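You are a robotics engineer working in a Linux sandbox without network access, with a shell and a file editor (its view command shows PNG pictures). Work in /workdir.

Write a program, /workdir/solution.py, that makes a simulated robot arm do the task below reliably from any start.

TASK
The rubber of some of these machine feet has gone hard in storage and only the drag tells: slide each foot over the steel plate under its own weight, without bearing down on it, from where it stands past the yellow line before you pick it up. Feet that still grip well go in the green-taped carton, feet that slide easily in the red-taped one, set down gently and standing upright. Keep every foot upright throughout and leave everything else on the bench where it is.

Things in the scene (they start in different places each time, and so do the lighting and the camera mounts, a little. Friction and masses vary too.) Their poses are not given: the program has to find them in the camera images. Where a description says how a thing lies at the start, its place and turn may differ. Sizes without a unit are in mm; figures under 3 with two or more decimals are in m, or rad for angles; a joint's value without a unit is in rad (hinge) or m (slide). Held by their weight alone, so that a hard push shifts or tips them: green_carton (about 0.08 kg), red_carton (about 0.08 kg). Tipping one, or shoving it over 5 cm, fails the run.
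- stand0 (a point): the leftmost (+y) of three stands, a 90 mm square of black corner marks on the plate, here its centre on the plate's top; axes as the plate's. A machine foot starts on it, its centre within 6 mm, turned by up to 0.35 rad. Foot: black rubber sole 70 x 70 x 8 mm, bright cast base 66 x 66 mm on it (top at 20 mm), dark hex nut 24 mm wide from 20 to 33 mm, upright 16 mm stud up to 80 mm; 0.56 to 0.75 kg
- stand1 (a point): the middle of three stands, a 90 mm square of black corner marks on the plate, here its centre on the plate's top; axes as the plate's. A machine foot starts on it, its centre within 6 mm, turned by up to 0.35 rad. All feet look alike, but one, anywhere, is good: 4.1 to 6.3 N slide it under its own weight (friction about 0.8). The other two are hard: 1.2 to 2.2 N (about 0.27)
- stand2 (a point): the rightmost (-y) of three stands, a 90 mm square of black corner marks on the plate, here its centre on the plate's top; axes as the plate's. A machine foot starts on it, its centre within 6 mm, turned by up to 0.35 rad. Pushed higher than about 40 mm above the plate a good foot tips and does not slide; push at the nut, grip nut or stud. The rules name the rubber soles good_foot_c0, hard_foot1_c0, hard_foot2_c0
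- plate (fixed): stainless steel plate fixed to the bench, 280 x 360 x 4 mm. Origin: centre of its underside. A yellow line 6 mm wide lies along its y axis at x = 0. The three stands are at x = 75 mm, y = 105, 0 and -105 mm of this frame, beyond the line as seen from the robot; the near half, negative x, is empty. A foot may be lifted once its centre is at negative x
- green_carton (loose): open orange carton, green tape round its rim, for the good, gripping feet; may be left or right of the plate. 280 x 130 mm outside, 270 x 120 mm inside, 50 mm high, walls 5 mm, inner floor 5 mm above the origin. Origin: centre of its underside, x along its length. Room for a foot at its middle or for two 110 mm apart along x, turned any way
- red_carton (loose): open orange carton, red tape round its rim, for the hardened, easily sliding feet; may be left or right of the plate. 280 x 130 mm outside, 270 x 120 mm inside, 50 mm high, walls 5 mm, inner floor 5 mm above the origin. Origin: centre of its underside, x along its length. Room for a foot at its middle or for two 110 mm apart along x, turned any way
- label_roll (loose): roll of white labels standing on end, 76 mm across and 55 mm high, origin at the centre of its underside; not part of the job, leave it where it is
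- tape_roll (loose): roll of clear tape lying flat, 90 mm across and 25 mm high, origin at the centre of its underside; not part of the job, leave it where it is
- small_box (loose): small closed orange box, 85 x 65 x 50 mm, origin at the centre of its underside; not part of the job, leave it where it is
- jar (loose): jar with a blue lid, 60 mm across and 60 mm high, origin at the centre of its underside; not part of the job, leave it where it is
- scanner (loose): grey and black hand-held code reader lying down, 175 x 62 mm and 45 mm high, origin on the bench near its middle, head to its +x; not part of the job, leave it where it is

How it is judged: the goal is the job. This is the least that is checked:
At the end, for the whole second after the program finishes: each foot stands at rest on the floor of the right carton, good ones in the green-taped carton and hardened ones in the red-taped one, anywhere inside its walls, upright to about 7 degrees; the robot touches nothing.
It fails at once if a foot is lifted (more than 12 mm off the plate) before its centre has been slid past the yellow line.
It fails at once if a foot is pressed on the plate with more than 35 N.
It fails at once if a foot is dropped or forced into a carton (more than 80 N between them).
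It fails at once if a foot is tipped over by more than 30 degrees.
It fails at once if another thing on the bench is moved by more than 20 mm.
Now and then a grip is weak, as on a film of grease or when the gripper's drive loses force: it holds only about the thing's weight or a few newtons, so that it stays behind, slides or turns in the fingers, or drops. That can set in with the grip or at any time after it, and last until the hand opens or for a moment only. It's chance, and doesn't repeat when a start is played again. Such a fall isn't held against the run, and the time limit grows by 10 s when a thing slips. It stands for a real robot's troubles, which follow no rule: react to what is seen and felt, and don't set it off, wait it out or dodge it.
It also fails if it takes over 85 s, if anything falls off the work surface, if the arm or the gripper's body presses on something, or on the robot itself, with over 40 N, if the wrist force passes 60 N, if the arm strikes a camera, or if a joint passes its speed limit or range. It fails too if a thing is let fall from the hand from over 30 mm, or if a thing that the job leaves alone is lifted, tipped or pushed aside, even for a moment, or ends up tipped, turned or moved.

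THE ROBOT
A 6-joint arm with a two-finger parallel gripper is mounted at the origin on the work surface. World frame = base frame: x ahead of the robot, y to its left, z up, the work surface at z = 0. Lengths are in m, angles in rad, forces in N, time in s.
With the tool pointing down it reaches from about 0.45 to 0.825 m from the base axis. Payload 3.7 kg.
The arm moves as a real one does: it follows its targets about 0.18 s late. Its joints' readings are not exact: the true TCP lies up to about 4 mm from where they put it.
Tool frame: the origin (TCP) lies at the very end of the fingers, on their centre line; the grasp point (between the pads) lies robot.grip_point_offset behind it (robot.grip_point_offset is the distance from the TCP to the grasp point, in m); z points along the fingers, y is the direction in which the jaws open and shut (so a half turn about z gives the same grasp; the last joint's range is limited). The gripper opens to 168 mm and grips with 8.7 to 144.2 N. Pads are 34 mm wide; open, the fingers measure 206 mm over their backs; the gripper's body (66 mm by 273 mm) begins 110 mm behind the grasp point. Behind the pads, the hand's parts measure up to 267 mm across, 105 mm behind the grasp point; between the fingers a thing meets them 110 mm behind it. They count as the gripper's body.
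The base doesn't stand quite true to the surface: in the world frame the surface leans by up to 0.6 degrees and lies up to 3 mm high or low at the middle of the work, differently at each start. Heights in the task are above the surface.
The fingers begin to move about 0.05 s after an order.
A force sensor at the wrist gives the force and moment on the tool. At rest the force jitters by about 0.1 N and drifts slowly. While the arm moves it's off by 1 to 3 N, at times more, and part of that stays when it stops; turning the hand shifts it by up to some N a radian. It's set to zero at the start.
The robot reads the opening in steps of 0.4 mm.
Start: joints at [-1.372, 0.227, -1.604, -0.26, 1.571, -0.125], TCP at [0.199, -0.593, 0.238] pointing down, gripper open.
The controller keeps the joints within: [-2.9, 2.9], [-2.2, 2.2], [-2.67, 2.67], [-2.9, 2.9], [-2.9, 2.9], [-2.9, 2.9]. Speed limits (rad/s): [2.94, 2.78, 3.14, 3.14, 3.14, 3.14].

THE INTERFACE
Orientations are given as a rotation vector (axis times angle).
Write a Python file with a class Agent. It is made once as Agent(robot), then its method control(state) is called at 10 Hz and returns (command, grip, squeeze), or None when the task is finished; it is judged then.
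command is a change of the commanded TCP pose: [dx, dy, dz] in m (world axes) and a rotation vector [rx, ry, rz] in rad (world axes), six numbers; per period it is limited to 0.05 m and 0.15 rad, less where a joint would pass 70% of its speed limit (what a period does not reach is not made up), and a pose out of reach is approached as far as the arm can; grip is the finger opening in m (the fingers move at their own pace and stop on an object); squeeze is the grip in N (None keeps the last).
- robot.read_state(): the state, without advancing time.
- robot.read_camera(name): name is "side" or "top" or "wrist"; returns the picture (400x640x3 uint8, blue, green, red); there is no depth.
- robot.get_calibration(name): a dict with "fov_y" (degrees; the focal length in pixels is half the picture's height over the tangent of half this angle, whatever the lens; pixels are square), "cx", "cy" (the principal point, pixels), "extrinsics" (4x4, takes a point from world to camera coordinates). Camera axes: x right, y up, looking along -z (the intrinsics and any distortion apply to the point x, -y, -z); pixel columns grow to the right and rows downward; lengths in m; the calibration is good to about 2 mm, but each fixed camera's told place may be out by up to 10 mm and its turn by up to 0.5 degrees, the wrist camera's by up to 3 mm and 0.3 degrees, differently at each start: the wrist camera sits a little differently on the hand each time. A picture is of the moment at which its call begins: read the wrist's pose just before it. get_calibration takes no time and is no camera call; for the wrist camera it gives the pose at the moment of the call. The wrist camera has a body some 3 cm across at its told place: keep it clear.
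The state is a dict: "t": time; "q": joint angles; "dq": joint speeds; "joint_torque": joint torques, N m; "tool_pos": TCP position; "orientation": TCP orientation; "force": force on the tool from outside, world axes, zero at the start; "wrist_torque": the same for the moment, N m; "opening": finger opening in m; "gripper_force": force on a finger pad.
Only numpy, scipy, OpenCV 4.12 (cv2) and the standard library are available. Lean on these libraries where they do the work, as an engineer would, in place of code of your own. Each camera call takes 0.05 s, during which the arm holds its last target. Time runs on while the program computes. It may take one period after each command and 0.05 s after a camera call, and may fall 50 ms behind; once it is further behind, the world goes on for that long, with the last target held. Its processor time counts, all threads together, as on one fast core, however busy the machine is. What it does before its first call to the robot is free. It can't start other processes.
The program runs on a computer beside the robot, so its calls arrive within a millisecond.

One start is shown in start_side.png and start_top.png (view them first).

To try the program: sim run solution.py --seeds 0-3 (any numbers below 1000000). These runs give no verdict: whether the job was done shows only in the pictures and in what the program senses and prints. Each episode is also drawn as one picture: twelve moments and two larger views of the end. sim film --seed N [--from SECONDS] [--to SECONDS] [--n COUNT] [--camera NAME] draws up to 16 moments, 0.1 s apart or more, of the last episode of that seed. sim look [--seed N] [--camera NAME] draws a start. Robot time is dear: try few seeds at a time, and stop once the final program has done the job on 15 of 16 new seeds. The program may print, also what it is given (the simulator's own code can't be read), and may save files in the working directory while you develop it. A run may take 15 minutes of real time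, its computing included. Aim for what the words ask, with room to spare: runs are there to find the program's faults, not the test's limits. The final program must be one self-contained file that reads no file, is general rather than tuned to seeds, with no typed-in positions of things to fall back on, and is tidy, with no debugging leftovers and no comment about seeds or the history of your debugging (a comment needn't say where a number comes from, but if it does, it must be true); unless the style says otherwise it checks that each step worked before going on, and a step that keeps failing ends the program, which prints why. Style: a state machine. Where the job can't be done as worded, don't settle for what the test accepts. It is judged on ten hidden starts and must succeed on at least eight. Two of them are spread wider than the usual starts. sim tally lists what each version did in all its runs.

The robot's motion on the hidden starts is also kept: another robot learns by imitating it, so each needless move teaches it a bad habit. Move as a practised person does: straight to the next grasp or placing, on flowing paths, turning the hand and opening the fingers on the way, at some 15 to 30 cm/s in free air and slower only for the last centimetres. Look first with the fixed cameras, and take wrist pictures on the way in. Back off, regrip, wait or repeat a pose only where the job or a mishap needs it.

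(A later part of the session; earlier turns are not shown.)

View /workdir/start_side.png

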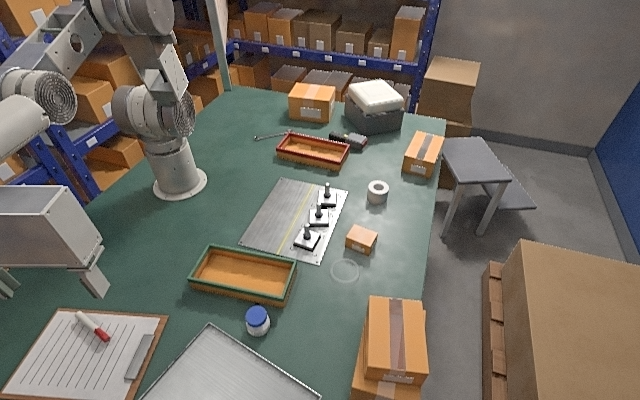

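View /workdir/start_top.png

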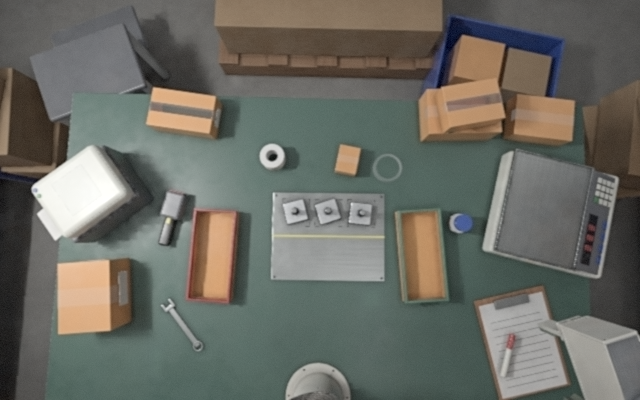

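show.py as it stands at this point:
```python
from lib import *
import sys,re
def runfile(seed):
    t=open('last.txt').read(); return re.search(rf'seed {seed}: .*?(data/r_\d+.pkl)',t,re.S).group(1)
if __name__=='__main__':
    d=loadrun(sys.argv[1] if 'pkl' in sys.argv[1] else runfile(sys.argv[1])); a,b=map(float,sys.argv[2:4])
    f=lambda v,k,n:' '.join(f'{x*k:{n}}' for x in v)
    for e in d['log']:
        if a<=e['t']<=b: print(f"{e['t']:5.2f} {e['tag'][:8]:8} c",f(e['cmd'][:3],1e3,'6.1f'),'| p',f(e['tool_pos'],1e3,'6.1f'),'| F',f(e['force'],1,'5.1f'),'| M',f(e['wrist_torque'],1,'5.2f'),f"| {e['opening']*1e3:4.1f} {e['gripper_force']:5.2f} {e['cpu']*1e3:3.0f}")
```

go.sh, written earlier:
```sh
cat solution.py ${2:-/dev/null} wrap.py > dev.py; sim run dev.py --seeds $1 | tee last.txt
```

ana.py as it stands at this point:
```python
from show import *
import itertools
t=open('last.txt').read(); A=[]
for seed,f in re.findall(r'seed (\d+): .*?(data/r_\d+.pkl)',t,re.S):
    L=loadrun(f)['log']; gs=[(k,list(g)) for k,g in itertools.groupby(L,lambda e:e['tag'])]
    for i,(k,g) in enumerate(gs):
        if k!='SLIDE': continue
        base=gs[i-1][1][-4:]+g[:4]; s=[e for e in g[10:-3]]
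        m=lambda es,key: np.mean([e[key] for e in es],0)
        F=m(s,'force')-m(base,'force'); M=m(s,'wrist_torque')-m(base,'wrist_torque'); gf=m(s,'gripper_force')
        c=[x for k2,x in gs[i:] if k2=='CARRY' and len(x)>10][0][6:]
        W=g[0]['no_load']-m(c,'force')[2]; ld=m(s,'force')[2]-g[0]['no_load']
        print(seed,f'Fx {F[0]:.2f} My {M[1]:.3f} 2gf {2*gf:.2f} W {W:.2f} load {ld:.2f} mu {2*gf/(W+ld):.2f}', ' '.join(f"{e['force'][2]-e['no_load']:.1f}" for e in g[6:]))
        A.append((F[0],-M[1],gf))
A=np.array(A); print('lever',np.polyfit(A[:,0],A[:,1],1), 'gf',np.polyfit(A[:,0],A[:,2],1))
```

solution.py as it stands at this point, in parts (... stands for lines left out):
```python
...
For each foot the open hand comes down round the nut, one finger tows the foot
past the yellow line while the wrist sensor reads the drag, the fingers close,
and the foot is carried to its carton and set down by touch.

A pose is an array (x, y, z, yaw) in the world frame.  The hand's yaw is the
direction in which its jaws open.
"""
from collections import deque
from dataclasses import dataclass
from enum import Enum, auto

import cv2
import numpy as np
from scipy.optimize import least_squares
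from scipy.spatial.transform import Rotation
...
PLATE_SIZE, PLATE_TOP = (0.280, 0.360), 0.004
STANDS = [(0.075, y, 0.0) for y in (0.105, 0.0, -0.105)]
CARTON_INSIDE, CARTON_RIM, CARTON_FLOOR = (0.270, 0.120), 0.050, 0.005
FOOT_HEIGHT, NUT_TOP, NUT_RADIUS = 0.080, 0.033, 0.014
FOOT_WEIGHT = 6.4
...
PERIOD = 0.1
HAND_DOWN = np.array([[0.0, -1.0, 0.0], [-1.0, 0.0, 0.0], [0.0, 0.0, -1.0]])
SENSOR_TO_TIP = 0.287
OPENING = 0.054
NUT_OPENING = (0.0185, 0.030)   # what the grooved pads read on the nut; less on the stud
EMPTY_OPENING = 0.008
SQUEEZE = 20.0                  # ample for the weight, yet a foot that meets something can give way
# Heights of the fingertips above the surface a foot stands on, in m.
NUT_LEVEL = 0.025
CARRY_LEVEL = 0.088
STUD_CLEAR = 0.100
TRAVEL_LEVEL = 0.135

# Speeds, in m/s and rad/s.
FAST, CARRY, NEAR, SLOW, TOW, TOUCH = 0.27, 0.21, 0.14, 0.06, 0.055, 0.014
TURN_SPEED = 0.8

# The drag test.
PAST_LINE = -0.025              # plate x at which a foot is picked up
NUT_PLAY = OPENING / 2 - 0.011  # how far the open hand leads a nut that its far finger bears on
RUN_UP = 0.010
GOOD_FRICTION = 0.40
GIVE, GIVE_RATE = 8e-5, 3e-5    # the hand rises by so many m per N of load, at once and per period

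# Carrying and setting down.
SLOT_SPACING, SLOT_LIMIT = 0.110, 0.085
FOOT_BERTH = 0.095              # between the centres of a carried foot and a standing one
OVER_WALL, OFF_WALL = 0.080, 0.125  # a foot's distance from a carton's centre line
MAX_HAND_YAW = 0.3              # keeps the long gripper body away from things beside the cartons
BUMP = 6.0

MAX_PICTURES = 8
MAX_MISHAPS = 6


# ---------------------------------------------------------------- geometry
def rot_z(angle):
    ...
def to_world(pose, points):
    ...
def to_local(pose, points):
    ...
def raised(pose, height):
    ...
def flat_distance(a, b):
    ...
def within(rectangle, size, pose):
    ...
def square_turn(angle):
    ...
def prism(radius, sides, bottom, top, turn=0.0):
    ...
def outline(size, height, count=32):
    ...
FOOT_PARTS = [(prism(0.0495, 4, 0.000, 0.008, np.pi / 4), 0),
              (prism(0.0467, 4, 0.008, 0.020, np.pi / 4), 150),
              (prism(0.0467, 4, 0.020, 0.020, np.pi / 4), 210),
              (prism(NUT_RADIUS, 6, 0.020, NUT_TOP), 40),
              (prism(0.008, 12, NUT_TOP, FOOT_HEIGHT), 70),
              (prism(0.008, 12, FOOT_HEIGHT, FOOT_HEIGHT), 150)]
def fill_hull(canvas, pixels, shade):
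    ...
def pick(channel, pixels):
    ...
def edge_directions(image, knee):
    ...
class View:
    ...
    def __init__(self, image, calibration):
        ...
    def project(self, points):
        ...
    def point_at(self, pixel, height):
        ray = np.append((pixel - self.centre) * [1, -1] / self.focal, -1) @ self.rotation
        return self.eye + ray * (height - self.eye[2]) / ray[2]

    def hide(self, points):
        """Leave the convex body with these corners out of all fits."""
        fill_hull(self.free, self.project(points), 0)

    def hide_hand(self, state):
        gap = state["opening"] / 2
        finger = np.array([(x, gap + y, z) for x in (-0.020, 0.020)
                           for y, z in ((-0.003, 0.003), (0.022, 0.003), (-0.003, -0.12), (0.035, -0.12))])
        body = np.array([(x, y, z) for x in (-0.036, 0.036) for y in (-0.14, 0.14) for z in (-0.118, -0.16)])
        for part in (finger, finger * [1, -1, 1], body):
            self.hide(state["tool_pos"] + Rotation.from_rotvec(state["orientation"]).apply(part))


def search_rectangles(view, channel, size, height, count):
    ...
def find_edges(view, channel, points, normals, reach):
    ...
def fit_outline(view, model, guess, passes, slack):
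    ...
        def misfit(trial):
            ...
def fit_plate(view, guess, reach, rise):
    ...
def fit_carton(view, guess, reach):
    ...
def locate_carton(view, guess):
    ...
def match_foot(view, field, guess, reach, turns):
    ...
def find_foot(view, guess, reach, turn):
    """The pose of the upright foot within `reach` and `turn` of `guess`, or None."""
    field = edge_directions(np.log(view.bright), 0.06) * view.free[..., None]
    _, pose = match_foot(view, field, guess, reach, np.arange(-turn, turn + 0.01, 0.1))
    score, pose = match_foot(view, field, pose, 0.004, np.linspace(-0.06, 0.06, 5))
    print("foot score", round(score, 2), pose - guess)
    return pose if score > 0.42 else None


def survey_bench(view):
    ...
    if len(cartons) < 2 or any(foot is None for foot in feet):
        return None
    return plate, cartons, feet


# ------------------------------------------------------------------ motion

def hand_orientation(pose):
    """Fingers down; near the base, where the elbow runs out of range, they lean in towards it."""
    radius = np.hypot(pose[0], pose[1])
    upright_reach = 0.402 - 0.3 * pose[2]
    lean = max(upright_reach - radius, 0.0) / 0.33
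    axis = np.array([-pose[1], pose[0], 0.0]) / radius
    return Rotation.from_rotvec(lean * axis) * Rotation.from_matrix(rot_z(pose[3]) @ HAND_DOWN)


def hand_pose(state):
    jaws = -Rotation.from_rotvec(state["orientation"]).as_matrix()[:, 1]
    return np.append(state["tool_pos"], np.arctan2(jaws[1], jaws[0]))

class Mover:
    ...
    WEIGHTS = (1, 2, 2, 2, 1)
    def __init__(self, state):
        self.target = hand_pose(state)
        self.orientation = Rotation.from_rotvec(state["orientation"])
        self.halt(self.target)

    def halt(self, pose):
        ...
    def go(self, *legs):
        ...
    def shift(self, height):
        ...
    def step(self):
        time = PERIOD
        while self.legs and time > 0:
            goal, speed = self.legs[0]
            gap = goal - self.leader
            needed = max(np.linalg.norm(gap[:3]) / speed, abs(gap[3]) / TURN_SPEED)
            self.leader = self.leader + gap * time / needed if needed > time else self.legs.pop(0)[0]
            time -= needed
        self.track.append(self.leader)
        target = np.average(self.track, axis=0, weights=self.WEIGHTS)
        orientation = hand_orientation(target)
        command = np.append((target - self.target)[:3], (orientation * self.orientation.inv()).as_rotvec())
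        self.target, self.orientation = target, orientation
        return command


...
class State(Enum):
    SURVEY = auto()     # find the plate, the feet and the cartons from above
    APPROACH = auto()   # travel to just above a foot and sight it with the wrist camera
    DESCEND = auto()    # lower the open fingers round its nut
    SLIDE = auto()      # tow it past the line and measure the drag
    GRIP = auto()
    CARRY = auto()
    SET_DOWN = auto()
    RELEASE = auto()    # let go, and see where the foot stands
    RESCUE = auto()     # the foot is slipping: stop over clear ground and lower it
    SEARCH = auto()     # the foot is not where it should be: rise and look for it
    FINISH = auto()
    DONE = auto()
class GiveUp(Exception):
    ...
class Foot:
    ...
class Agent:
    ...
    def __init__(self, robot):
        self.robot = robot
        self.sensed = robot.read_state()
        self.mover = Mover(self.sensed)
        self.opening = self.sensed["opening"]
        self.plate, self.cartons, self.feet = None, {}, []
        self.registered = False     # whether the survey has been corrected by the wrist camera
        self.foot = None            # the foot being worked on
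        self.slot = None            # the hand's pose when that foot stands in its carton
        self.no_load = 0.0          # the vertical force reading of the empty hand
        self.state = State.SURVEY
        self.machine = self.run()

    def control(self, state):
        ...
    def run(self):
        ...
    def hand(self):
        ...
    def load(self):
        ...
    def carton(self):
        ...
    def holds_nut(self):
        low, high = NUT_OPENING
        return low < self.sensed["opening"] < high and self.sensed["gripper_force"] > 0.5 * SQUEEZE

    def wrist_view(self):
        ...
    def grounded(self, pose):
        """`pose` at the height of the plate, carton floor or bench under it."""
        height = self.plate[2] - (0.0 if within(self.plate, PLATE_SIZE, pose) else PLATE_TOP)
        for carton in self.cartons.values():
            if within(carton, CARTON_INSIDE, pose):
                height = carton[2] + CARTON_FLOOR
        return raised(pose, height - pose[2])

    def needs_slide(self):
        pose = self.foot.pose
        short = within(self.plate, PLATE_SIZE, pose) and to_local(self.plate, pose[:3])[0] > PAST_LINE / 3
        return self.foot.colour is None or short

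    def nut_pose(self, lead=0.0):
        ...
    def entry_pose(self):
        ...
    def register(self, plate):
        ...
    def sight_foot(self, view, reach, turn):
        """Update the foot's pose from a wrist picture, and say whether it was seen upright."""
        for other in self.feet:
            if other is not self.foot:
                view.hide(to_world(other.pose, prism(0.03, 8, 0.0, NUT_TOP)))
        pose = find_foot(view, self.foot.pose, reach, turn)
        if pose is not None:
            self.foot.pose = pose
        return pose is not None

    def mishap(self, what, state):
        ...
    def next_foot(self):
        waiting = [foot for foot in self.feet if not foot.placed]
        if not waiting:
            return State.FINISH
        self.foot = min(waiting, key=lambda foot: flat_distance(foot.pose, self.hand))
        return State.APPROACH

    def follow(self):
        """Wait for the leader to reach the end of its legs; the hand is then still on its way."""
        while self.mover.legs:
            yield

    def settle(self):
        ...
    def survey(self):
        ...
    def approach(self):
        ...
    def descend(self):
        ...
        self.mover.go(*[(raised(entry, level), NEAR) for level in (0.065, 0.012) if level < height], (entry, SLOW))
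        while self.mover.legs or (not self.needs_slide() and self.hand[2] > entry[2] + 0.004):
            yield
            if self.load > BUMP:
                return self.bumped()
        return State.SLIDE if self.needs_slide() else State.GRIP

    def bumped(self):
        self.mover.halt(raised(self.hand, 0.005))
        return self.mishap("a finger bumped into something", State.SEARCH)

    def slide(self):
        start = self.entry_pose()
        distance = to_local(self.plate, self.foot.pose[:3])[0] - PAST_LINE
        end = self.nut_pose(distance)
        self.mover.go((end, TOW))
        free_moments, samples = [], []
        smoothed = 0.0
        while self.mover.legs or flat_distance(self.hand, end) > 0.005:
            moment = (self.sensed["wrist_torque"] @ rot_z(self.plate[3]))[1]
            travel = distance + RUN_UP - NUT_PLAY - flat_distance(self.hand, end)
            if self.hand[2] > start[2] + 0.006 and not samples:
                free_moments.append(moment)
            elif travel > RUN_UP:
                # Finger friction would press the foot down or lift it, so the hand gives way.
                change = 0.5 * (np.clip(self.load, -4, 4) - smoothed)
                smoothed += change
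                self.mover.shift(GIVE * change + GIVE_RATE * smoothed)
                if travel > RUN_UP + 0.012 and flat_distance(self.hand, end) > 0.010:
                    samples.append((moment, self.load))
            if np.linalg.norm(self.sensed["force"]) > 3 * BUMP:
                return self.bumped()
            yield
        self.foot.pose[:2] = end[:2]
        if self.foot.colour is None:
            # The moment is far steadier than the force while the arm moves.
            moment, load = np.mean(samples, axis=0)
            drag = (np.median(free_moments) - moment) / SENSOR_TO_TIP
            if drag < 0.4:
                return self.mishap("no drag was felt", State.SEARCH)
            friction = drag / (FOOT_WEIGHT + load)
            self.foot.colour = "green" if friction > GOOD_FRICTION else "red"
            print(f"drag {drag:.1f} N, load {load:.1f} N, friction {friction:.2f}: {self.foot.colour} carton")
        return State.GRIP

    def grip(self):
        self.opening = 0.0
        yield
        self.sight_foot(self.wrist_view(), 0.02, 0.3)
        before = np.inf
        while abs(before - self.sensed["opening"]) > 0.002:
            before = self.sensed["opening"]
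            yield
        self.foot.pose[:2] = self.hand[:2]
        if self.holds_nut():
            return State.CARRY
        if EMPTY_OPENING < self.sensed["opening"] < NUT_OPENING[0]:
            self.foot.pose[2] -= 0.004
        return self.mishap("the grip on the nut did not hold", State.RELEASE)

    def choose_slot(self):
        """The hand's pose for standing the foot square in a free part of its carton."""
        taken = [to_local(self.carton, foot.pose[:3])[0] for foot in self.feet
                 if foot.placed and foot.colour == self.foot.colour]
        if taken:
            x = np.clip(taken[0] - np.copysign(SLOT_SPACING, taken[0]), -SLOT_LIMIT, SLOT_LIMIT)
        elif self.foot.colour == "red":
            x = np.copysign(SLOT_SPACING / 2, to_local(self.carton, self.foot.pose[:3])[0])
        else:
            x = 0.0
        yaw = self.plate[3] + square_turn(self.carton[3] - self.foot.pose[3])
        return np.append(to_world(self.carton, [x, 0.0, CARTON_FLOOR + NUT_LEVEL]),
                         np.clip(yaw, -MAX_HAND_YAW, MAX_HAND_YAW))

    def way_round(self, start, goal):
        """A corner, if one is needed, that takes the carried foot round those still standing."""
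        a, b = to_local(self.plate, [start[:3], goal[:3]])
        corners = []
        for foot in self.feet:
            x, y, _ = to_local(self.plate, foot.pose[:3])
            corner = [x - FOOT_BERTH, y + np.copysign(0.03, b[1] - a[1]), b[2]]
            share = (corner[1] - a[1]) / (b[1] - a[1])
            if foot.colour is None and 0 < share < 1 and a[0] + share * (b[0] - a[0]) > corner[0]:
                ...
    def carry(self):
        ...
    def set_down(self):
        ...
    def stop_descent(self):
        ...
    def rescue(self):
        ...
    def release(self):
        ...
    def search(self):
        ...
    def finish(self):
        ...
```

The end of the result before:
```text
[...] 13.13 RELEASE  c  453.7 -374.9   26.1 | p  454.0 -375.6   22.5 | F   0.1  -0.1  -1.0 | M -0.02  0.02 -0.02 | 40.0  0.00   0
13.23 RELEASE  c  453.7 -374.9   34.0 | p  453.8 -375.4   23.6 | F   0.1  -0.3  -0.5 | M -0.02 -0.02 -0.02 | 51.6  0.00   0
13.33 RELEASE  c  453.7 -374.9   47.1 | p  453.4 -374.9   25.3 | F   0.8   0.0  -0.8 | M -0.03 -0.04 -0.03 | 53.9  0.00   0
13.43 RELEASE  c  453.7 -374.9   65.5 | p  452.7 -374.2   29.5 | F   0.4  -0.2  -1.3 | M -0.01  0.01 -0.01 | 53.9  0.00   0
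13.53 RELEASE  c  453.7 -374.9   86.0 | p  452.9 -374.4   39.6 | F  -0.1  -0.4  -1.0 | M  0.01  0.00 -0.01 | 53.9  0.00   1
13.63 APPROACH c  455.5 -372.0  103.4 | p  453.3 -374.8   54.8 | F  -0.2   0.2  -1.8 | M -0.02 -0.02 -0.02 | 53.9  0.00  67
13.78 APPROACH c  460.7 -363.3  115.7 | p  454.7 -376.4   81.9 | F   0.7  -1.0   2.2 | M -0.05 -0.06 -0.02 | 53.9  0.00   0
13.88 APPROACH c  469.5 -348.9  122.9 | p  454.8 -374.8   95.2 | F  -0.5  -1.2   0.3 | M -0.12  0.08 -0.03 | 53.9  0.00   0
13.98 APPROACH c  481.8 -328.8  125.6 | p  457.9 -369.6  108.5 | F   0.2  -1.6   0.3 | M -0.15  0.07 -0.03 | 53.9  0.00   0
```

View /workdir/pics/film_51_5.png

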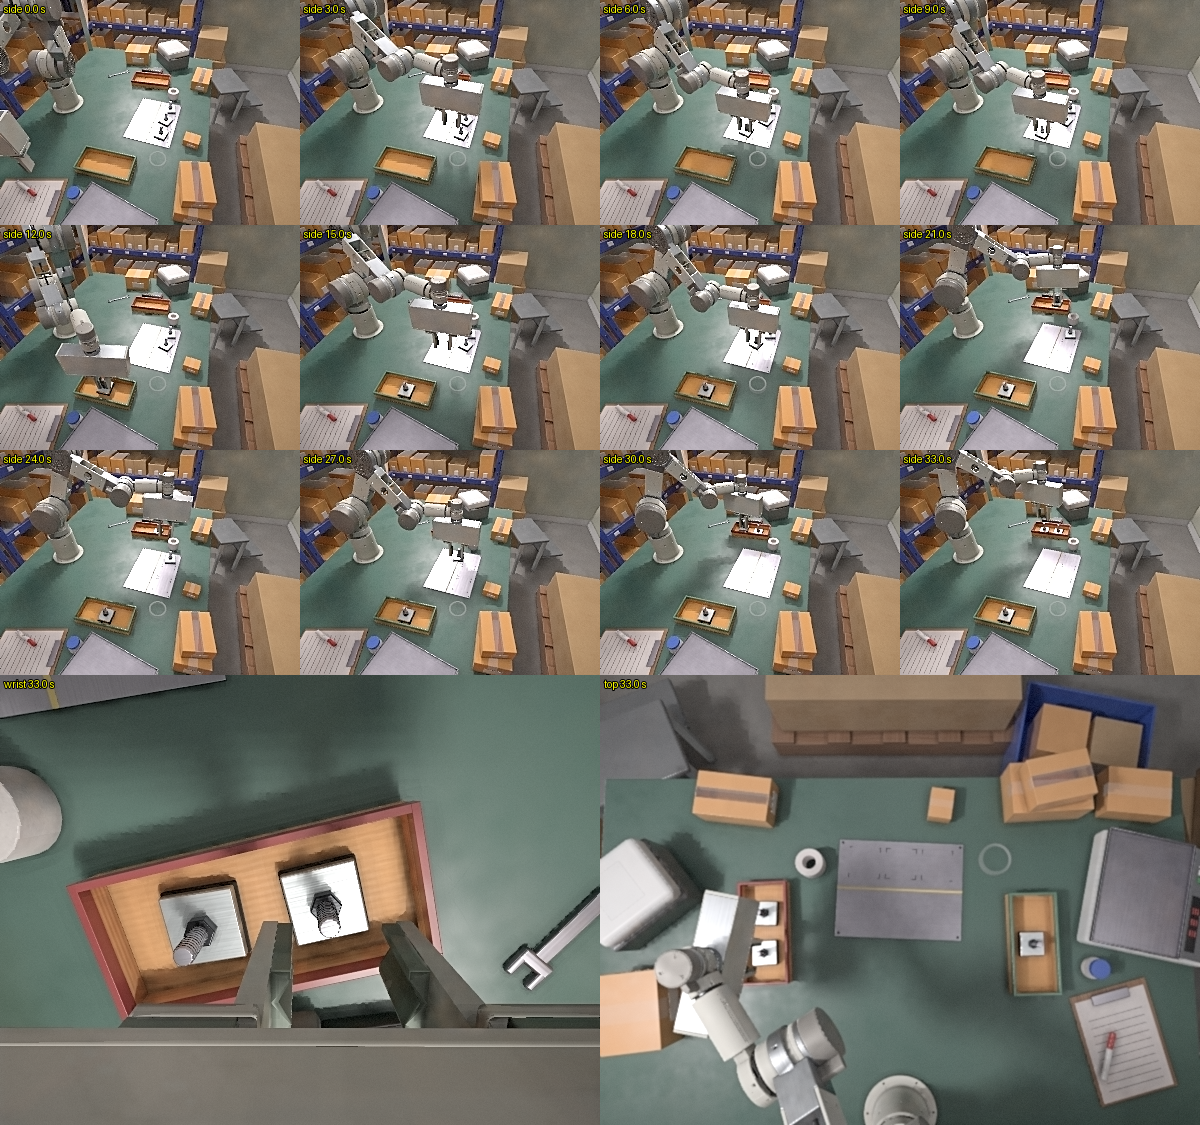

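```bash
cd /workdir; python3 show.py 5 3.8 5.8 | cut -c1-110; python3 - <<'E'
s=open('solution.py').read()
a=s.index('    def slide(self):'); b=s.index('    def choose_slot(self):')
s=s[:a]+'''    def slide(self):
        start, pose = self.entry_pose(), self.foot.pose
        x, y, _ = to_local(self.plate, pose[:3])
        on_line = to_world(self.plate, [0.0, y, NUT_LEVEL])
        distance = x - np.clip(upright_reach(on_line[2]) - np.hypot(*on_line[:2]), PAST_LINE, PAST_LINE / 2)
        end = self.nut_pose(max(distance, SHORTEST_TEST) if self.foot.colour is None else distance)
        self.mover.go((end, TOW))
        free_moments, samples = [], []
        smoothed, periods = 0.0, 0
        while self.mover.legs or flat_distance(self.hand, end) > 0.005:
            moment = (self.sensed["wrist_torque"] @ rot_z(self.plate[3]))[1]
            travel = flat_distance(self.hand, start)
            if travel < RUN_UP / 2:
                free_moments.append(moment)
            else:
                # Finger friction would press the foot down or lift it, so the hand gives way.
                periods += 1
                if periods <= SETTLE_PERIODS:
                    self.mover.shift(SETTLE_RISE / SETTLE_PERIODS)
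                else:
                    change = 0.5 * (np.clip(self.load, -4, 4) - smoothed)
                    smoothed += change
                    self.mover.shift(GIVE * change + GIVE_RATE * smoothed)
            if travel > RUN_UP + 0.012 and flat_distance(self.hand, end) > 0.010:
                samples.append((moment, self.load))
            if np.linalg.norm(self.sensed["force"]) > 3 * BUMP:
                return self.bumped()
            yield
        pose[:2] = (end[:3] + rot_z(self.plate[3])[:, 0] * NUT_PLAY)[:2]
        if self.foot.colour is None:
            # The moment is far steadier than the force while the arm moves.
            moment, load = np.mean(samples, axis=0)
            drag = (np.median(free_moments) - moment) / SENSOR_TO_TIP
            if drag < LEAST_DRAG:
                return self.mishap("no drag was felt", State.SEARCH)
            friction = drag / (FOOT_WEIGHT + load)
            self.foot.colour = self.judge(friction)
            print(f"Drag {drag:.1f} N with {load:+.1f} N of finger load, friction {friction:.2f}: {self.foot.colour} carton")
        return State.GRIP

    def judge(self, friction):
        """The carton for this friction.  A close call is settled by there being just one good foot."""
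        known = [foot.colour for foot in self.feet]
        colour = "green" if friction > GOOD_FRICTION else "red"
        implied = "red" if "green" in known else "green" if known.count("red") == 2 else colour
        if implied != colour and abs(friction - GOOD_FRICTION) > 0.25 * GOOD_FRICTION:
            raise GiveUp(f"a friction of {friction:.2f} does not fit one good foot and two hard ones")
        return implied

    def grip(self):
        self.opening = 0.0
        yield
        self.sight_foot(self.wrist_view(), 0.012, 0.3)
        before = np.inf
        while abs(before - self.sensed["opening"]) > 0.002:
            before = self.sensed["opening"]
            yield
        self.foot.pose[:2] = self.hand[:2]
        if not self.holds_nut():
            if EMPTY_OPENING < self.sensed["opening"] < NUT_OPENING[0]:
                self.foot.pose[2] -= 0.004
            return self.mishap("the grip on the nut is not firm", State.RELEASE)
        if self.needs_slide():
            return self.mishap("the foot is short of the line", State.RELEASE)
        return State.CARRY

'''+s[b:]
s=s.replace('''def hand_orientation(pose):
    """Fingers down; near the base, where the elbow runs out of range, they lean in towards it."""
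    radius = np.hypot(pose[0], pose[1])
    upright_reach = 0.402 - 0.3 * pose[2]
    lean = max(upright_reach - radius, 0.0) / 0.33
    axis = np.array([-pose[1], pose[0], 0.0]) / radius
    return Rotation.from_rotvec(lean * axis) * Rotation.from_matrix(rot_z(pose[3]) @ HAND_DOWN)
''','''def upright_reach(height):
    """How close to the base axis the elbow's range lets the upright hand come."""
    return 0.402 - 0.3 * height


def tool_frame(pose):
    """The TCP's position and orientation: fingers down, or leaning in when too near the base."""
    radius = np.hypot(pose[0], pose[1])
    lean = max(upright_reach(pose[2]) - radius, 0.0) / 0.33
    axis = np.array([-pose[1], pose[0], 0.0]) / radius
    orientation = Rotation.from_rotvec(lean * axis) * Rotation.from_matrix(rot_z(pose[3]) @ HAND_DOWN)
    return raised(pose, lean * OPENING / 2)[:3], orientation
''').replace('''        self.orientation = Rotation.from_rotvec(state["orientation"])
''','''        self.position, self.orientation = self.target[:3], Rotation.from_rotvec(state["orientation"])
''').replace('''        target = np.average(self.track, axis=0, weights=self.WEIGHTS)
        orientation = hand_orientation(target)
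        command = np.append((target - self.target)[:3], (orientation * self.orientation.inv()).as_rotvec())
        self.target, self.orientation = target, orientation
''','''        self.target = np.average(self.track, axis=0, weights=self.WEIGHTS)
        position, orientation = tool_frame(self.target)
        command = np.append(position - self.position, (orientation * self.orientation.inv()).as_rotvec())
        self.position, self.orientation = position, orientation
''')
s=s.replace("GOOD_FRICTION = 0.40","SHORTEST_TEST = 0.06\nLEAST_DRAG = 0.4\nGOOD_FRICTION = 0.30            # sliding, hard feet measure about 0.16 and good ones about 0.5\nSETTLE_RISE, SETTLE_PERIODS = 0.0005, 5")
open('solution.py','w').write(s)
E
cat > stopgrip.py <<'E'
def inject(s,st,out): return None if s.state.name=='GRIP' else out
E
cat > sl.py <<'E'
from show import *
for seed,f in re.findall(r'seed (\d+): .*?(data/r_\d+.pkl)',open('last.txt').read(),re.S):
    g=[e for e in loadrun(f)['log'] if e['tag']=='SLIDE'][4:]
    z0=g[0]['cmd'][2]
    for name,fn in (('load',lambda e:e['force'][2]-e['no_load']),('2gf',lambda e:2*e['gripper_force']),('cz',lambda e:(e['cmd'][2]-z0)*1e3),('z',lambda e:(e['tool_pos'][2]-z0)*1e3)):
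        print(seed,f'{name:5}',' '.join(f'{fn(e):5.2f}' for e in g))
E
sh go.sh 5-5 stopgrip.py | grep Drag; python3 sl.py; sh go.sh 0-0 stopgrip.py | grep Drag; python3 sl.py
```

```text
 3.83 SLIDE    c  672.4 -116.3   27.1 | p  673.2 -117.4   50.0 | F   1.1  -1.1  -1.5 | M -0.03 -0.02 -0.04 | 5
 3.93 SLIDE    c  670.3 -116.2   24.4 | p  672.9 -117.2   39.5 | F   0.0  -1.3  -0.1 | M -0.01 -0.03 -0.02 | 5
 4.03 SLIDE    c  666.9 -116.0   23.4 | p  672.3 -117.0   32.0 | F   1.7  -0.8  -0.0 | M -0.01 -0.05 -0.03 | 5
 4.13 SLIDE    c  662.1 -115.8   23.3 | p  671.0 -116.7   27.6 | F   0.4   0.1  -0.9 | M -0.03 -0.04 -0.03 | 5
 4.23 SLIDE    c  656.6 -115.5   23.3 | p  668.7 -116.0   25.4 | F   1.2  -0.2   0.3 | M -0.00 -0.08 -0.02 | 5
 4.33 SLIDE    c  651.1 -115.2   23.3 | p  664.7 -115.6   24.2 | F   1.2   0.2   0.5 | M  0.01 -0.08 -0.02 | 5
 4.43 SLIDE    c  645.6 -115.0   23.2 | p  660.1 -115.7   24.4 | F   3.6   0.1  -1.6 | M -0.02 -0.57 -0.03 | 5
 4.53 SLIDE    c  640.1 -114.7   23.0 | p  654.9 -115.7   24.7 | F   2.1  -0.6  -1.8 | M -0.04 -0.54 -0.04 | 5
 4.63 SLIDE    c  634.6 -114.4   22.9 | p  649.5 -115.6   24.7 | F   3.8  -0.1  -1.7 | M -0.03 -0.66 -0.02 | 5
 4.73 SLIDE    c  629.1 -114.1   22.9 | p  644.2 -115.5   24.7 | F   3.8   0.7  -0.1 | M -0.04 -0.85 -0.02 | 5
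 4.83 SLIDE    c  623.6 -113.8   23.0 | p  638.9 -115.2   24.6 | F   4.0  -0.1   0.5 | M -0.04 -1.06 -0.01 | 5
 4.93 SLIDE    c  618.1 -113.6   23.0 | p  633.5 -115.0   24.6 | F   4.1   0.2   1.8 | M -0.06 -1.23 -0.01 | 5
 5.03 SLIDE    c  612.6 -113.3   23.1 | p  628.0 -114.7   24.6 | F   5.6   0.5   2.7 | M -0.05 -1.40 -0.00 | 5
 5.13 SLIDE    c  607.1 -113.0   23.3 | p  622.5 -114.4   24.6 | F   6.3  -0.5   3.9 | M -0.09 -1.52 -0.00 | 5
 5.23 SLIDE    c  601.6 -112.7   23.4 | p  616.9 -114.1   24.6 | F   5.9  -0.6   3.8 | M -0.10 -1.53 -0.01 | 5
 5.33 SLIDE    c  596.1 -112.4   23.4 | p  611.3 -113.8   24.6 | F   6.0  -0.2   2.6 | M -0.10 -1.48 -0.04 | 5
 5.43 SLIDE    c  590.8 -112.2   23.5 | p  605.7 -113.5   24.6 | F   5.8  -0.8   3.0 | M -0.10 -1.52 -0.02 | 5
 5.53 SLIDE    c  586.4 -111.9   23.5 | p  600.2 -113.2   24.6 | F   6.1  -0.5   2.7 | M -0.10 -1.51 -0.03 | 5
 5.63 SLIDE    c  583.4 -111.8   23.6 | p  594.8 -112.9   24.6 | F   5.0  -0.9   3.2 | M -0.12 -1.48 -0.03 | 5
 5.73 SLIDE    c  581.7 -111.7   23.7 | p  589.9 -112.7   24.6 | F   5.8   0.1   3.9 | M -0.07 -1.47 -0.03 | 5
    Drag 2.9 N with -1.3 N of finger load, friction 0.57: green carton
5 load  -0.67 -0.53 -2.56 -2.85 -3.39 -2.49 -2.92 -2.46 -1.93 -0.80 -0.27 -0.70 -0.15  0.22  1.00  1.86  2.09
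5 2gf    0.00  0.00  2.01  2.05  2.04  2.27  2.38  2.41  2.68  3.07  3.42  3.69  3.93  4.18  4.35  4.36  4.36
5 cz     0.00  0.10  0.20  0.30  0.40  0.50  0.34  0.24  0.18  0.19  0.21  0.19  0.20  0.22  0.28  0.37  0.46
5 z      2.06  0.85  1.10  1.44  1.56  1.55  1.55  1.55  1.54  1.51  1.49  1.48  1.48  1.47  1.47  1.47  1.48
    Drag 3.9 N with +1.3 N of finger load, friction 0.51: green carton
0 load  -0.57  0.01 -0.54 -0.04 -0.11  0.88  0.60  1.16  1.30  1.74  2.29  1.66  2.05  1.46  1.11  1.40 -0.58
0 2gf    0.00  0.00  3.47  3.18  3.25  3.57  3.85  4.02  4.18  4.33  4.42  4.43  4.34  4.25  4.11  3.86  3.55
0 cz     0.00  0.10  0.20  0.30  0.40  0.50  0.53  0.59  0.64  0.71  0.80  0.85  0.92  0.95  0.97  1.01  0.95
0 z      3.38  1.82  1.71  1.73  1.73  1.72  1.70  1.70  1.70  1.70  1.71  1.72  1.74  1.76  1.78  1.80  1.83
```

```bash
cd /workdir; python3 - <<'E'
s=open('solution.py').read()
a=s.index('                periods += 1\n'); b=s.index('            if travel > RUN_UP + 0.012')
s=s[:a]+'''                change = 0.5 * (np.clip(self.load, -2.0, 4.0) - smoothed)
                smoothed += change
                self.mover.shift(GIVE * change + GIVE_RATE * smoothed)
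'''+s[b:]
s=s.replace("smoothed, periods = 0.0, 0","smoothed = 0.0").replace("SETTLE_RISE, SETTLE_PERIODS = 0.0005, 5","TOW_RISE = 0.0008               # over a whole slide; a level finger comes to bear on the foot")
s=s.replace("self.mover.go((end, TOW))","self.mover.go((raised(end, TOW_RISE), TOW))").replace("GIVE, GIVE_RATE = 8e-5, 3e-5 ","GIVE, GIVE_RATE = 1e-4, 2e-5 ").replace("0.06, 0.055, 0.014","0.06, 0.05, 0.014")
open('solution.py','w').write(s)
E
sh go.sh 5-5 stopgrip.py | grep Drag; python3 sl.py; sh go.sh 0-0 stopgrip.py | grep Drag; python3 sl.py
```

```text
    Drag 3.6 N with +0.4 N of finger load, friction 0.53: green carton
5 load  -0.63 -0.36 -2.00 -2.20 -2.11 -1.24 -1.38 -0.74  0.35  1.21  1.67  0.98  0.45  0.79  0.33  1.14  1.57 -0.20
5 2gf    0.00  0.00  2.25  2.06  2.30  2.76  3.16  3.47  3.75  3.98  4.10  4.11  4.04  3.98  3.96  3.85  3.63  3.30
5 cz     0.00  0.02 -0.05 -0.08 -0.09 -0.06 -0.03  0.02  0.13  0.26  0.39  0.45  0.48  0.54  0.57  0.65  0.73  0.68
5 z      2.04  0.81  1.06  1.38  1.41  1.38  1.35  1.34  1.33  1.32  1.33  1.34  1.36  1.38  1.39  1.40  1.42  1.45
    Drag 3.9 N with +1.0 N of finger load, friction 0.52: green carton
0 load  -0.64  0.37 -1.57 -0.87 -0.92  0.37  0.79  1.57  1.64  1.84  2.43  1.56  1.58  1.09  0.04  0.54 -0.30 -0.39 -0.66
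0 2gf    0.00  0.00  3.02  2.71  2.91  3.45  3.94  4.24  4.41  4.46  4.45  4.38  4.21  4.03  3.85  3.66  3.51  3.22  2.90
0 cz     0.00  0.06  0.00  0.02  0.04  0.14  0.23  0.36  0.46  0.56  0.69  0.74  0.81  0.85  0.83  0.88  0.86  0.85  0.83
0 z      3.30  1.82  1.55  1.57  1.56  1.52  1.48  1.47  1.47  1.48  1.50  1.51  1.54  1.57  1.59  1.61  1.63  1.66  1.69
```

```bash
cd /workdir; python3 - <<'E'
s=open('solution.py').read()
a=s.index('    def choose_slot(self):')
s=s[:a]+'''    def choose_slot(self):
        """The hand's pose for standing the foot square in a free part of its carton."""
        taken = [to_local(self.carton, foot.pose[:3])[0] for foot in self.feet
                 if foot.placed and foot.colour == self.foot.colour]
        if taken:
            x = np.clip(taken[0] - np.copysign(SLOT_SPACING, taken[0]), -SLOT_LIMIT, SLOT_LIMIT)
        elif self.foot.colour == "red":
            x = np.copysign(SLOT_SPACING / 2, to_local(self.carton, self.foot.pose[:3])[0])
        else:
            x = 0.0
        yaw = np.clip(square_turn(self.carton[3] - self.held_turn), -MAX_HAND_YAW, MAX_HAND_YAW)
        return np.append(to_world(self.carton, [x, 0.0, CARTON_FLOOR + NUT_LEVEL]), yaw)

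    def way_round(self, start, goal):
        """The corner, if one is needed, that takes the carried foot round those still on their stands."""
        a, b = to_local(self.plate, [start[:3], goal[:3]])
        side = np.sign(b[1] - a[1])
        stands = [to_local(self.plate, foot.pose[:3]) for foot in self.feet if foot.colour is None]
        for x, y, _ in sorted(stands, key=lambda stand: -side * stand[1]):
            corner = [x - FOOT_BERTH, y + side * 0.03, b[2]]
            if min(a[1], b[1]) < corner[1] < max(a[1], b[1]):
                share = (corner[1] - a[1]) / (b[1] - a[1])
                if a[0] + share * (b[0] - a[0]) > corner[0]:
                    return [np.append(to_world(self.plate, corner), start[3] + share * (goal[3] - start[3]))]
        return []

    def carry(self):
        start = self.mover.leader
        self.slot = self.choose_slot()
        over = raised(self.slot, CARRY_LEVEL - NUT_LEVEL)
        way = self.way_round(start, over) + [over]
        # The climb slants towards the carton as far as leaves room to clear its wall.
        slant = np.clip(abs(to_local(self.carton, start[:3])[1]) - 0.15, 0.0, 0.06)
        top = start + (way[0] - start) * slant / max(flat_distance(start, way[0]), 0.06)
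        top[2] = over[2]
        self.mover.go((raised(start, 0.025), NEAR), (top, NEAR + slant), *[(pose, CARRY) for pose in way])
        pictures = 0
        while pictures < MAX_PICTURES:
            yield
            if not self.holds_nut():
                return self.mishap("the foot is slipping on the way", State.RESCUE)
            self.track_held_foot()
            if not self.mover.legs:
                pictures += 1
                view = self.wrist_view()
                view.hide_foot(self.foot.pose)
                carton = locate_carton(view, self.carton)
                if carton is not None:
                    self.slot[:3] = to_world(carton, to_local(self.carton, self.slot[:3]))
                    self.carton[:] = carton
                    return State.SET_DOWN
        if any(foot.mishaps for foot in self.feet):
            raise GiveUp("the wrist camera does not show the carton, which may have been moved")
        print("The wrist camera does not show the carton; going by the top camera.")
        return State.SET_DOWN

    def set_down(self):
        slot = self.slot
        self.mover.go((raised(slot, 0.055), NEAR), (raised(slot, 0.014), NEAR), (raised(slot, 0.006), 0.04),
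                      (raised(slot, -0.014), TOUCH))
        while self.mover.legs:
            yield
            self.track_held_foot()
            if self.hand[2] < slot[2] + 0.012 and self.load > SET_DOWN_LOAD:
                print("touch", self.hand - slot, self.load)
                self.stop_descent()
                return State.RELEASE
            if not self.holds_nut():
                self.stop_descent()
                return self.mishap("the foot is slipping over the carton", State.RESCUE)
            if self.load > BUMP:
                self.stop_descent()
                return self.mishap("the foot met something above the carton's floor", State.CARRY)
        raise GiveUp("the carton's floor was not felt")

    def rescue(self):
        # A foot that is mostly over the wall already goes on into the carton; any other stays outside.
        stop = self.mover.target.copy()
        x, y, z = to_local(self.carton, stop[:3])
        side = to_local(self.carton, self.hand[:3])[1]
        if abs(side) < OVER_WALL:
            stop[:2] = self.slot[:2]
            self.mover.halt(self.mover.target)
            self.mover.go((stop, CARRY))
        else:
            stop[:3] = to_world(self.carton, [x, np.copysign(max(abs(y), OFF_WALL), side), z])
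            self.mover.halt(stop)
        for _ in itertools.chain(range(3), self.settle()):
            self.track_held_foot()
            yield
        if self.sensed["opening"] < EMPTY_OPENING:
            return State.SEARCH
        # The foot may hang by the very end of its stud, so from there down the ground is felt for.
        ground = self.grounded(stop)
        self.mover.go((raised(ground, min(FOOT_HEIGHT + 0.004, stop[2] - ground[2])), SLOW),
                      (raised(ground, NUT_LEVEL - 0.012), TOUCH))
        while self.load < SET_DOWN_LOAD:
            if not self.mover.legs:
                raise GiveUp("no ground was felt under the slipping foot")
            yield
        self.stop_descent()
        self.track_held_foot()
        return State.RELEASE if self.sensed["opening"] > EMPTY_OPENING else State.SEARCH

    def release(self):
        self.opening = OPENING
        self.foot.pose = self.grounded(self.foot.pose)
        home = self.is_home()
        for _ in range(10):
            yield
            if self.sensed["opening"] > NUT_OPENING[1]:
                break
        else:
            raise GiveUp("the fingers do not open")
        if home:
            self.mover.go((self.at_level(TRAVEL_LEVEL - 0.01), FAST))
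        yield
        yield from self.follow()
        if not self.sight_foot(self.wrist_view(), 0.012, 0.4):
            return self.mishap("the foot is not seen standing between the fingers", State.SEARCH)
        self.foot.placed = home
        return self.next_foot() if home else State.DESCEND

    def search(self):
        self.opening = OPENING
        self.foot.pose = self.grounded(self.foot.pose)
        for level, reach in ((TRAVEL_LEVEL, 0.06), (0.2, 0.11)):
            # From a little beyond the foot the fingers are out of the camera's way.
            lookout = np.append(self.foot.pose[:3] + [0.0, reach / 2, level], self.plate[3])
            self.mover.go((self.at_level(TRAVEL_LEVEL - 0.01), NEAR), (lookout, NEAR))
            yield from self.settle()
            view = self.wrist_view()
            if self.sight_foot(view, reach, 0.8):
                self.foot.pose = self.grounded(self.foot.pose)
                self.sight_foot(view, 0.008, 0.1)
                self.foot.placed = self.is_home()
                return self.next_foot() if self.foot.placed else State.APPROACH
        raise GiveUp("the foot is not standing upright anywhere near where it was lost")

    def finish(self):
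        yield from self.settle()
        print("All three feet stand in their cartons.")
        return State.DONE
'''
s=s.replace('''    def needs_slide(self):''','''    def is_home(self):
        return self.foot.colour is not None and within(self.carton, CARTON_INSIDE, self.foot.pose)

    def track_held_foot(self):
        if self.sensed["opening"] > EMPTY_OPENING:
            self.foot.pose = self.hand + [0.0, 0.0, -NUT_LEVEL, self.held_turn]

    def needs_slide(self):''')
s=s.replace('''    def follow(self):''','''    def at_level(self, level):
        """The leader's pose, raised if need be to `level` above the ground."""
        leader = self.mover.leader
        return raised(leader, max(self.grounded(leader)[2] + level - leader[2], 0.0))

    def stop_descent(self):
        self.mover.halt(raised(self.mover.target, self.hand[2] - self.mover.position[2]))

    def bumped(self):
        self.mover.halt(raised(self.hand, 0.005))
        return self.mishap("a finger bumped into something", State.SEARCH)

    def follow(self):''',1)
a=s.rindex('    def bumped(self):'); b=s.index('    def slide(self):'); s=s[:a]+s[b:]
s=s.replace('''        self.foot.pose[:2] = self.hand[:2]
        if not self.holds_nut():''','''        self.foot.pose[:2] = self.hand[:2]
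        self.held_turn = self.foot.pose[3] - self.hand[3]
        if not self.holds_nut():''')
s=s.replace('''        self.no_load = 0.0 ''','''        self.held_turn = 0.0        # that foot's yaw in the hand
        self.no_load = 0.0 ''')
s=s.replace("view.hide(to_world(other.pose, prism(0.03, 8, 0.0, NUT_TOP)))","view.hide_foot(other.pose)")
s=s.replace('''    def hide_hand(self, state):''','''    def hide_foot(self, pose):
        self.hide(to_world(pose, prism(0.052, 4, 0.0, 0.020, np.pi / 4)))
        self.hide(to_world(pose, prism(0.012, 6, 0.020, FOOT_HEIGHT)))

    def hide_hand(self, state):''')
s=s.replace("0.5 * SQUEEZE","0.9 * SQUEEZE").replace("BUMP = 6.0","SET_DOWN_LOAD = -1.5            # the hand carries no more than this once a foot stands, in N\nBUMP = 6.0                      # an upward force that means a collision, in N")
s=s.replace("from collections import deque","import itertools\nfrom collections import deque").replace("0.27, 0.21, 0.14,","0.27, 0.21, 0.15,")
s=s.replace("score > 0.42","score > 0.5")
open('solution.py','w').write(s)
E
cat > inj1.py <<'E'
# first foot: dropped over the plate; second: short slip just before the wall; third: slip while lowering
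_done={}
def inject(s,st,out):
    n=sum(f.placed for f in s.feet)
    if s.foot is None or s.foot.colour is None: return out
    side=abs(to_local(s.carton,s.hand[:3])[1]); h=s.hand[2]-s.plate[2]
    trig=(s.state.name=='CARRY' and h>0.075) if n==0 else (s.state.name=='CARRY' and side<0.15) if n==1 else (s.state.name=='SET_DOWN' and h<0.075)
    if trig and n not in _done: _done[n]=2 if n==0 else 1; print('INJECT',n,st['t'],side,h)
    if _done.get(n,0)>0: _done[n]-=1; return out[0],0.027 if n==0 else 0.0255,out[2]
    return out
E
sh go.sh 6-7 inj1.py | grep -vE "^    plate"
```

```text
seed 6: stopped at 27.20 s: the force at the wrist passed 60 N (27.2 s, 0.37 s of it while the program computed)
  peaks (forces smoothed over 0.04 s; joint_speed as a share of its limit): {'wrist_N': 60.68, 'joint_speed': 0.2}
  printed:
    data/r_14525903963.pkl
    foot score 0.68 [-0.0032  0.0031  0.      0.24  ]
    foot score 0.69 [ 0.     -0.0031  0.     -0.1   ]
    foot score 0.69 [0.0032 0.     0.     0.2   ]
    foot score 0.81 [0.001 0.001 0.    0.   ]
    Drag 1.3 N with +1.6 N of finger load, friction 0.17: red carton
    foot score 0.71 [-0.0014 -0.0007  0.      0.    ]
    INJECT 0 7.175 0.4799362304019252 0.08007989267577925
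    7.3 s: the foot is slipping on the way
    foot score 0.36 [-0.0123 -0.0048  0.      0.03  ]
    8.0 s: the foot is not seen standing between the fingers
    foot score 0.75 [-0.0165 -0.0054  0.      0.03  ]
    foot score 0.75 [0. 0. 0. 0.]
    foot score 0.76 [0. 0. 0. 0.]
    foot score 0.65 [ 0.0007 -0.      0.      0.    ]
    carton [ 0.0008 -0.0018 -0.      0.0047] [0.25   0.     0.7188 0.5625]
    touch [ 0.0009  0.0002  0.0017 -0.    ] 6.6565441337747675
    foot score 0.66 [ 0.0002  0.0016  0.     -0.    ]
    foot score 0.75 [0.     0.0009 0.     0.    ]
    Drag 3.5 N with +0.9 N of finger load, friction 0.48: green carton
    foot score 0.71 [-0.0021  0.0008  0.     -0.03  ]
    INJECT 1 21.95 0.14950107096004742 0.09080456210427722
    22.1 s: the foot is slipping on the way
    foot score 0.66 [ 0.0063 -0.0178  0.     -0.1   ]
    foot score 0.67 [0. 0. 0. 0.]
    foot score 0.65 [ 0.   -0.    0.   -0.03]
    foot score 0.66 [0.     0.0008 0.     0.03  ]
    carton [ 0.002   0.006  -0.     -0.0268] [0.8438 0.2188 0.8438 0.9062]
seed 7: stopped at 13.34 s: the force at the wrist passed 60 N (13.34 s, 0.31 s of it while the program computed)
  peaks (forces smoothed over 0.04 s; joint_speed as a share of its limit): {'wrist_N': 62.79, 'joint_speed': 0.23}
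  printed:
    data/r_14525870053.pkl
    foot score 0.68 [-0.0031 -0.0001  0.      0.23  ]
    foot score 0.74 [ 0.   -0.    0.   -0.13]
    foot score 0.72 [-0.0032  0.003   0.      0.03  ]
    foot score 0.82 [ 0.002  -0.0001  0.      0.    ]
    Drag 1.0 N with -0.0 N of finger load, friction 0.16: red carton
    foot score 0.71 [-0.     -0.0008  0.      0.    ]
    INJECT 0 6.7833 0.1478167119166765 0.08096062090951903
    6.9 s: the foot is slipping on the way
    foot score 0.13 [0.0141 0.0049 0.     0.4   ]
    7.6 s: the foot is not seen standing between the fingers
    foot score 0.54 [-0.0394 -0.0454  0.      0.43  ]
    foot score 0.62 [0.     0.0009 0.     0.    ]
    foot score 0.65 [-0.  0.  0.  0.]
    foot score 0.64 [ 0.    0.    0.   -0.03]
    carton [ 0.0004  0.0065 -0.     -0.0282] [0.25 0.25 0.75 0.5 ]
    12.3 s: the foot met something above the carton's floor
    carton [-0.0015  0.005  -0.     -0.009 ] [0.0625 0.0625 0.5    0.5625]
seed 6 drawn, picture: /workdir/pics/film_57_6.png
seed 7 drawn, picture: /workdir/pics/film_57_7.png
2 run
```

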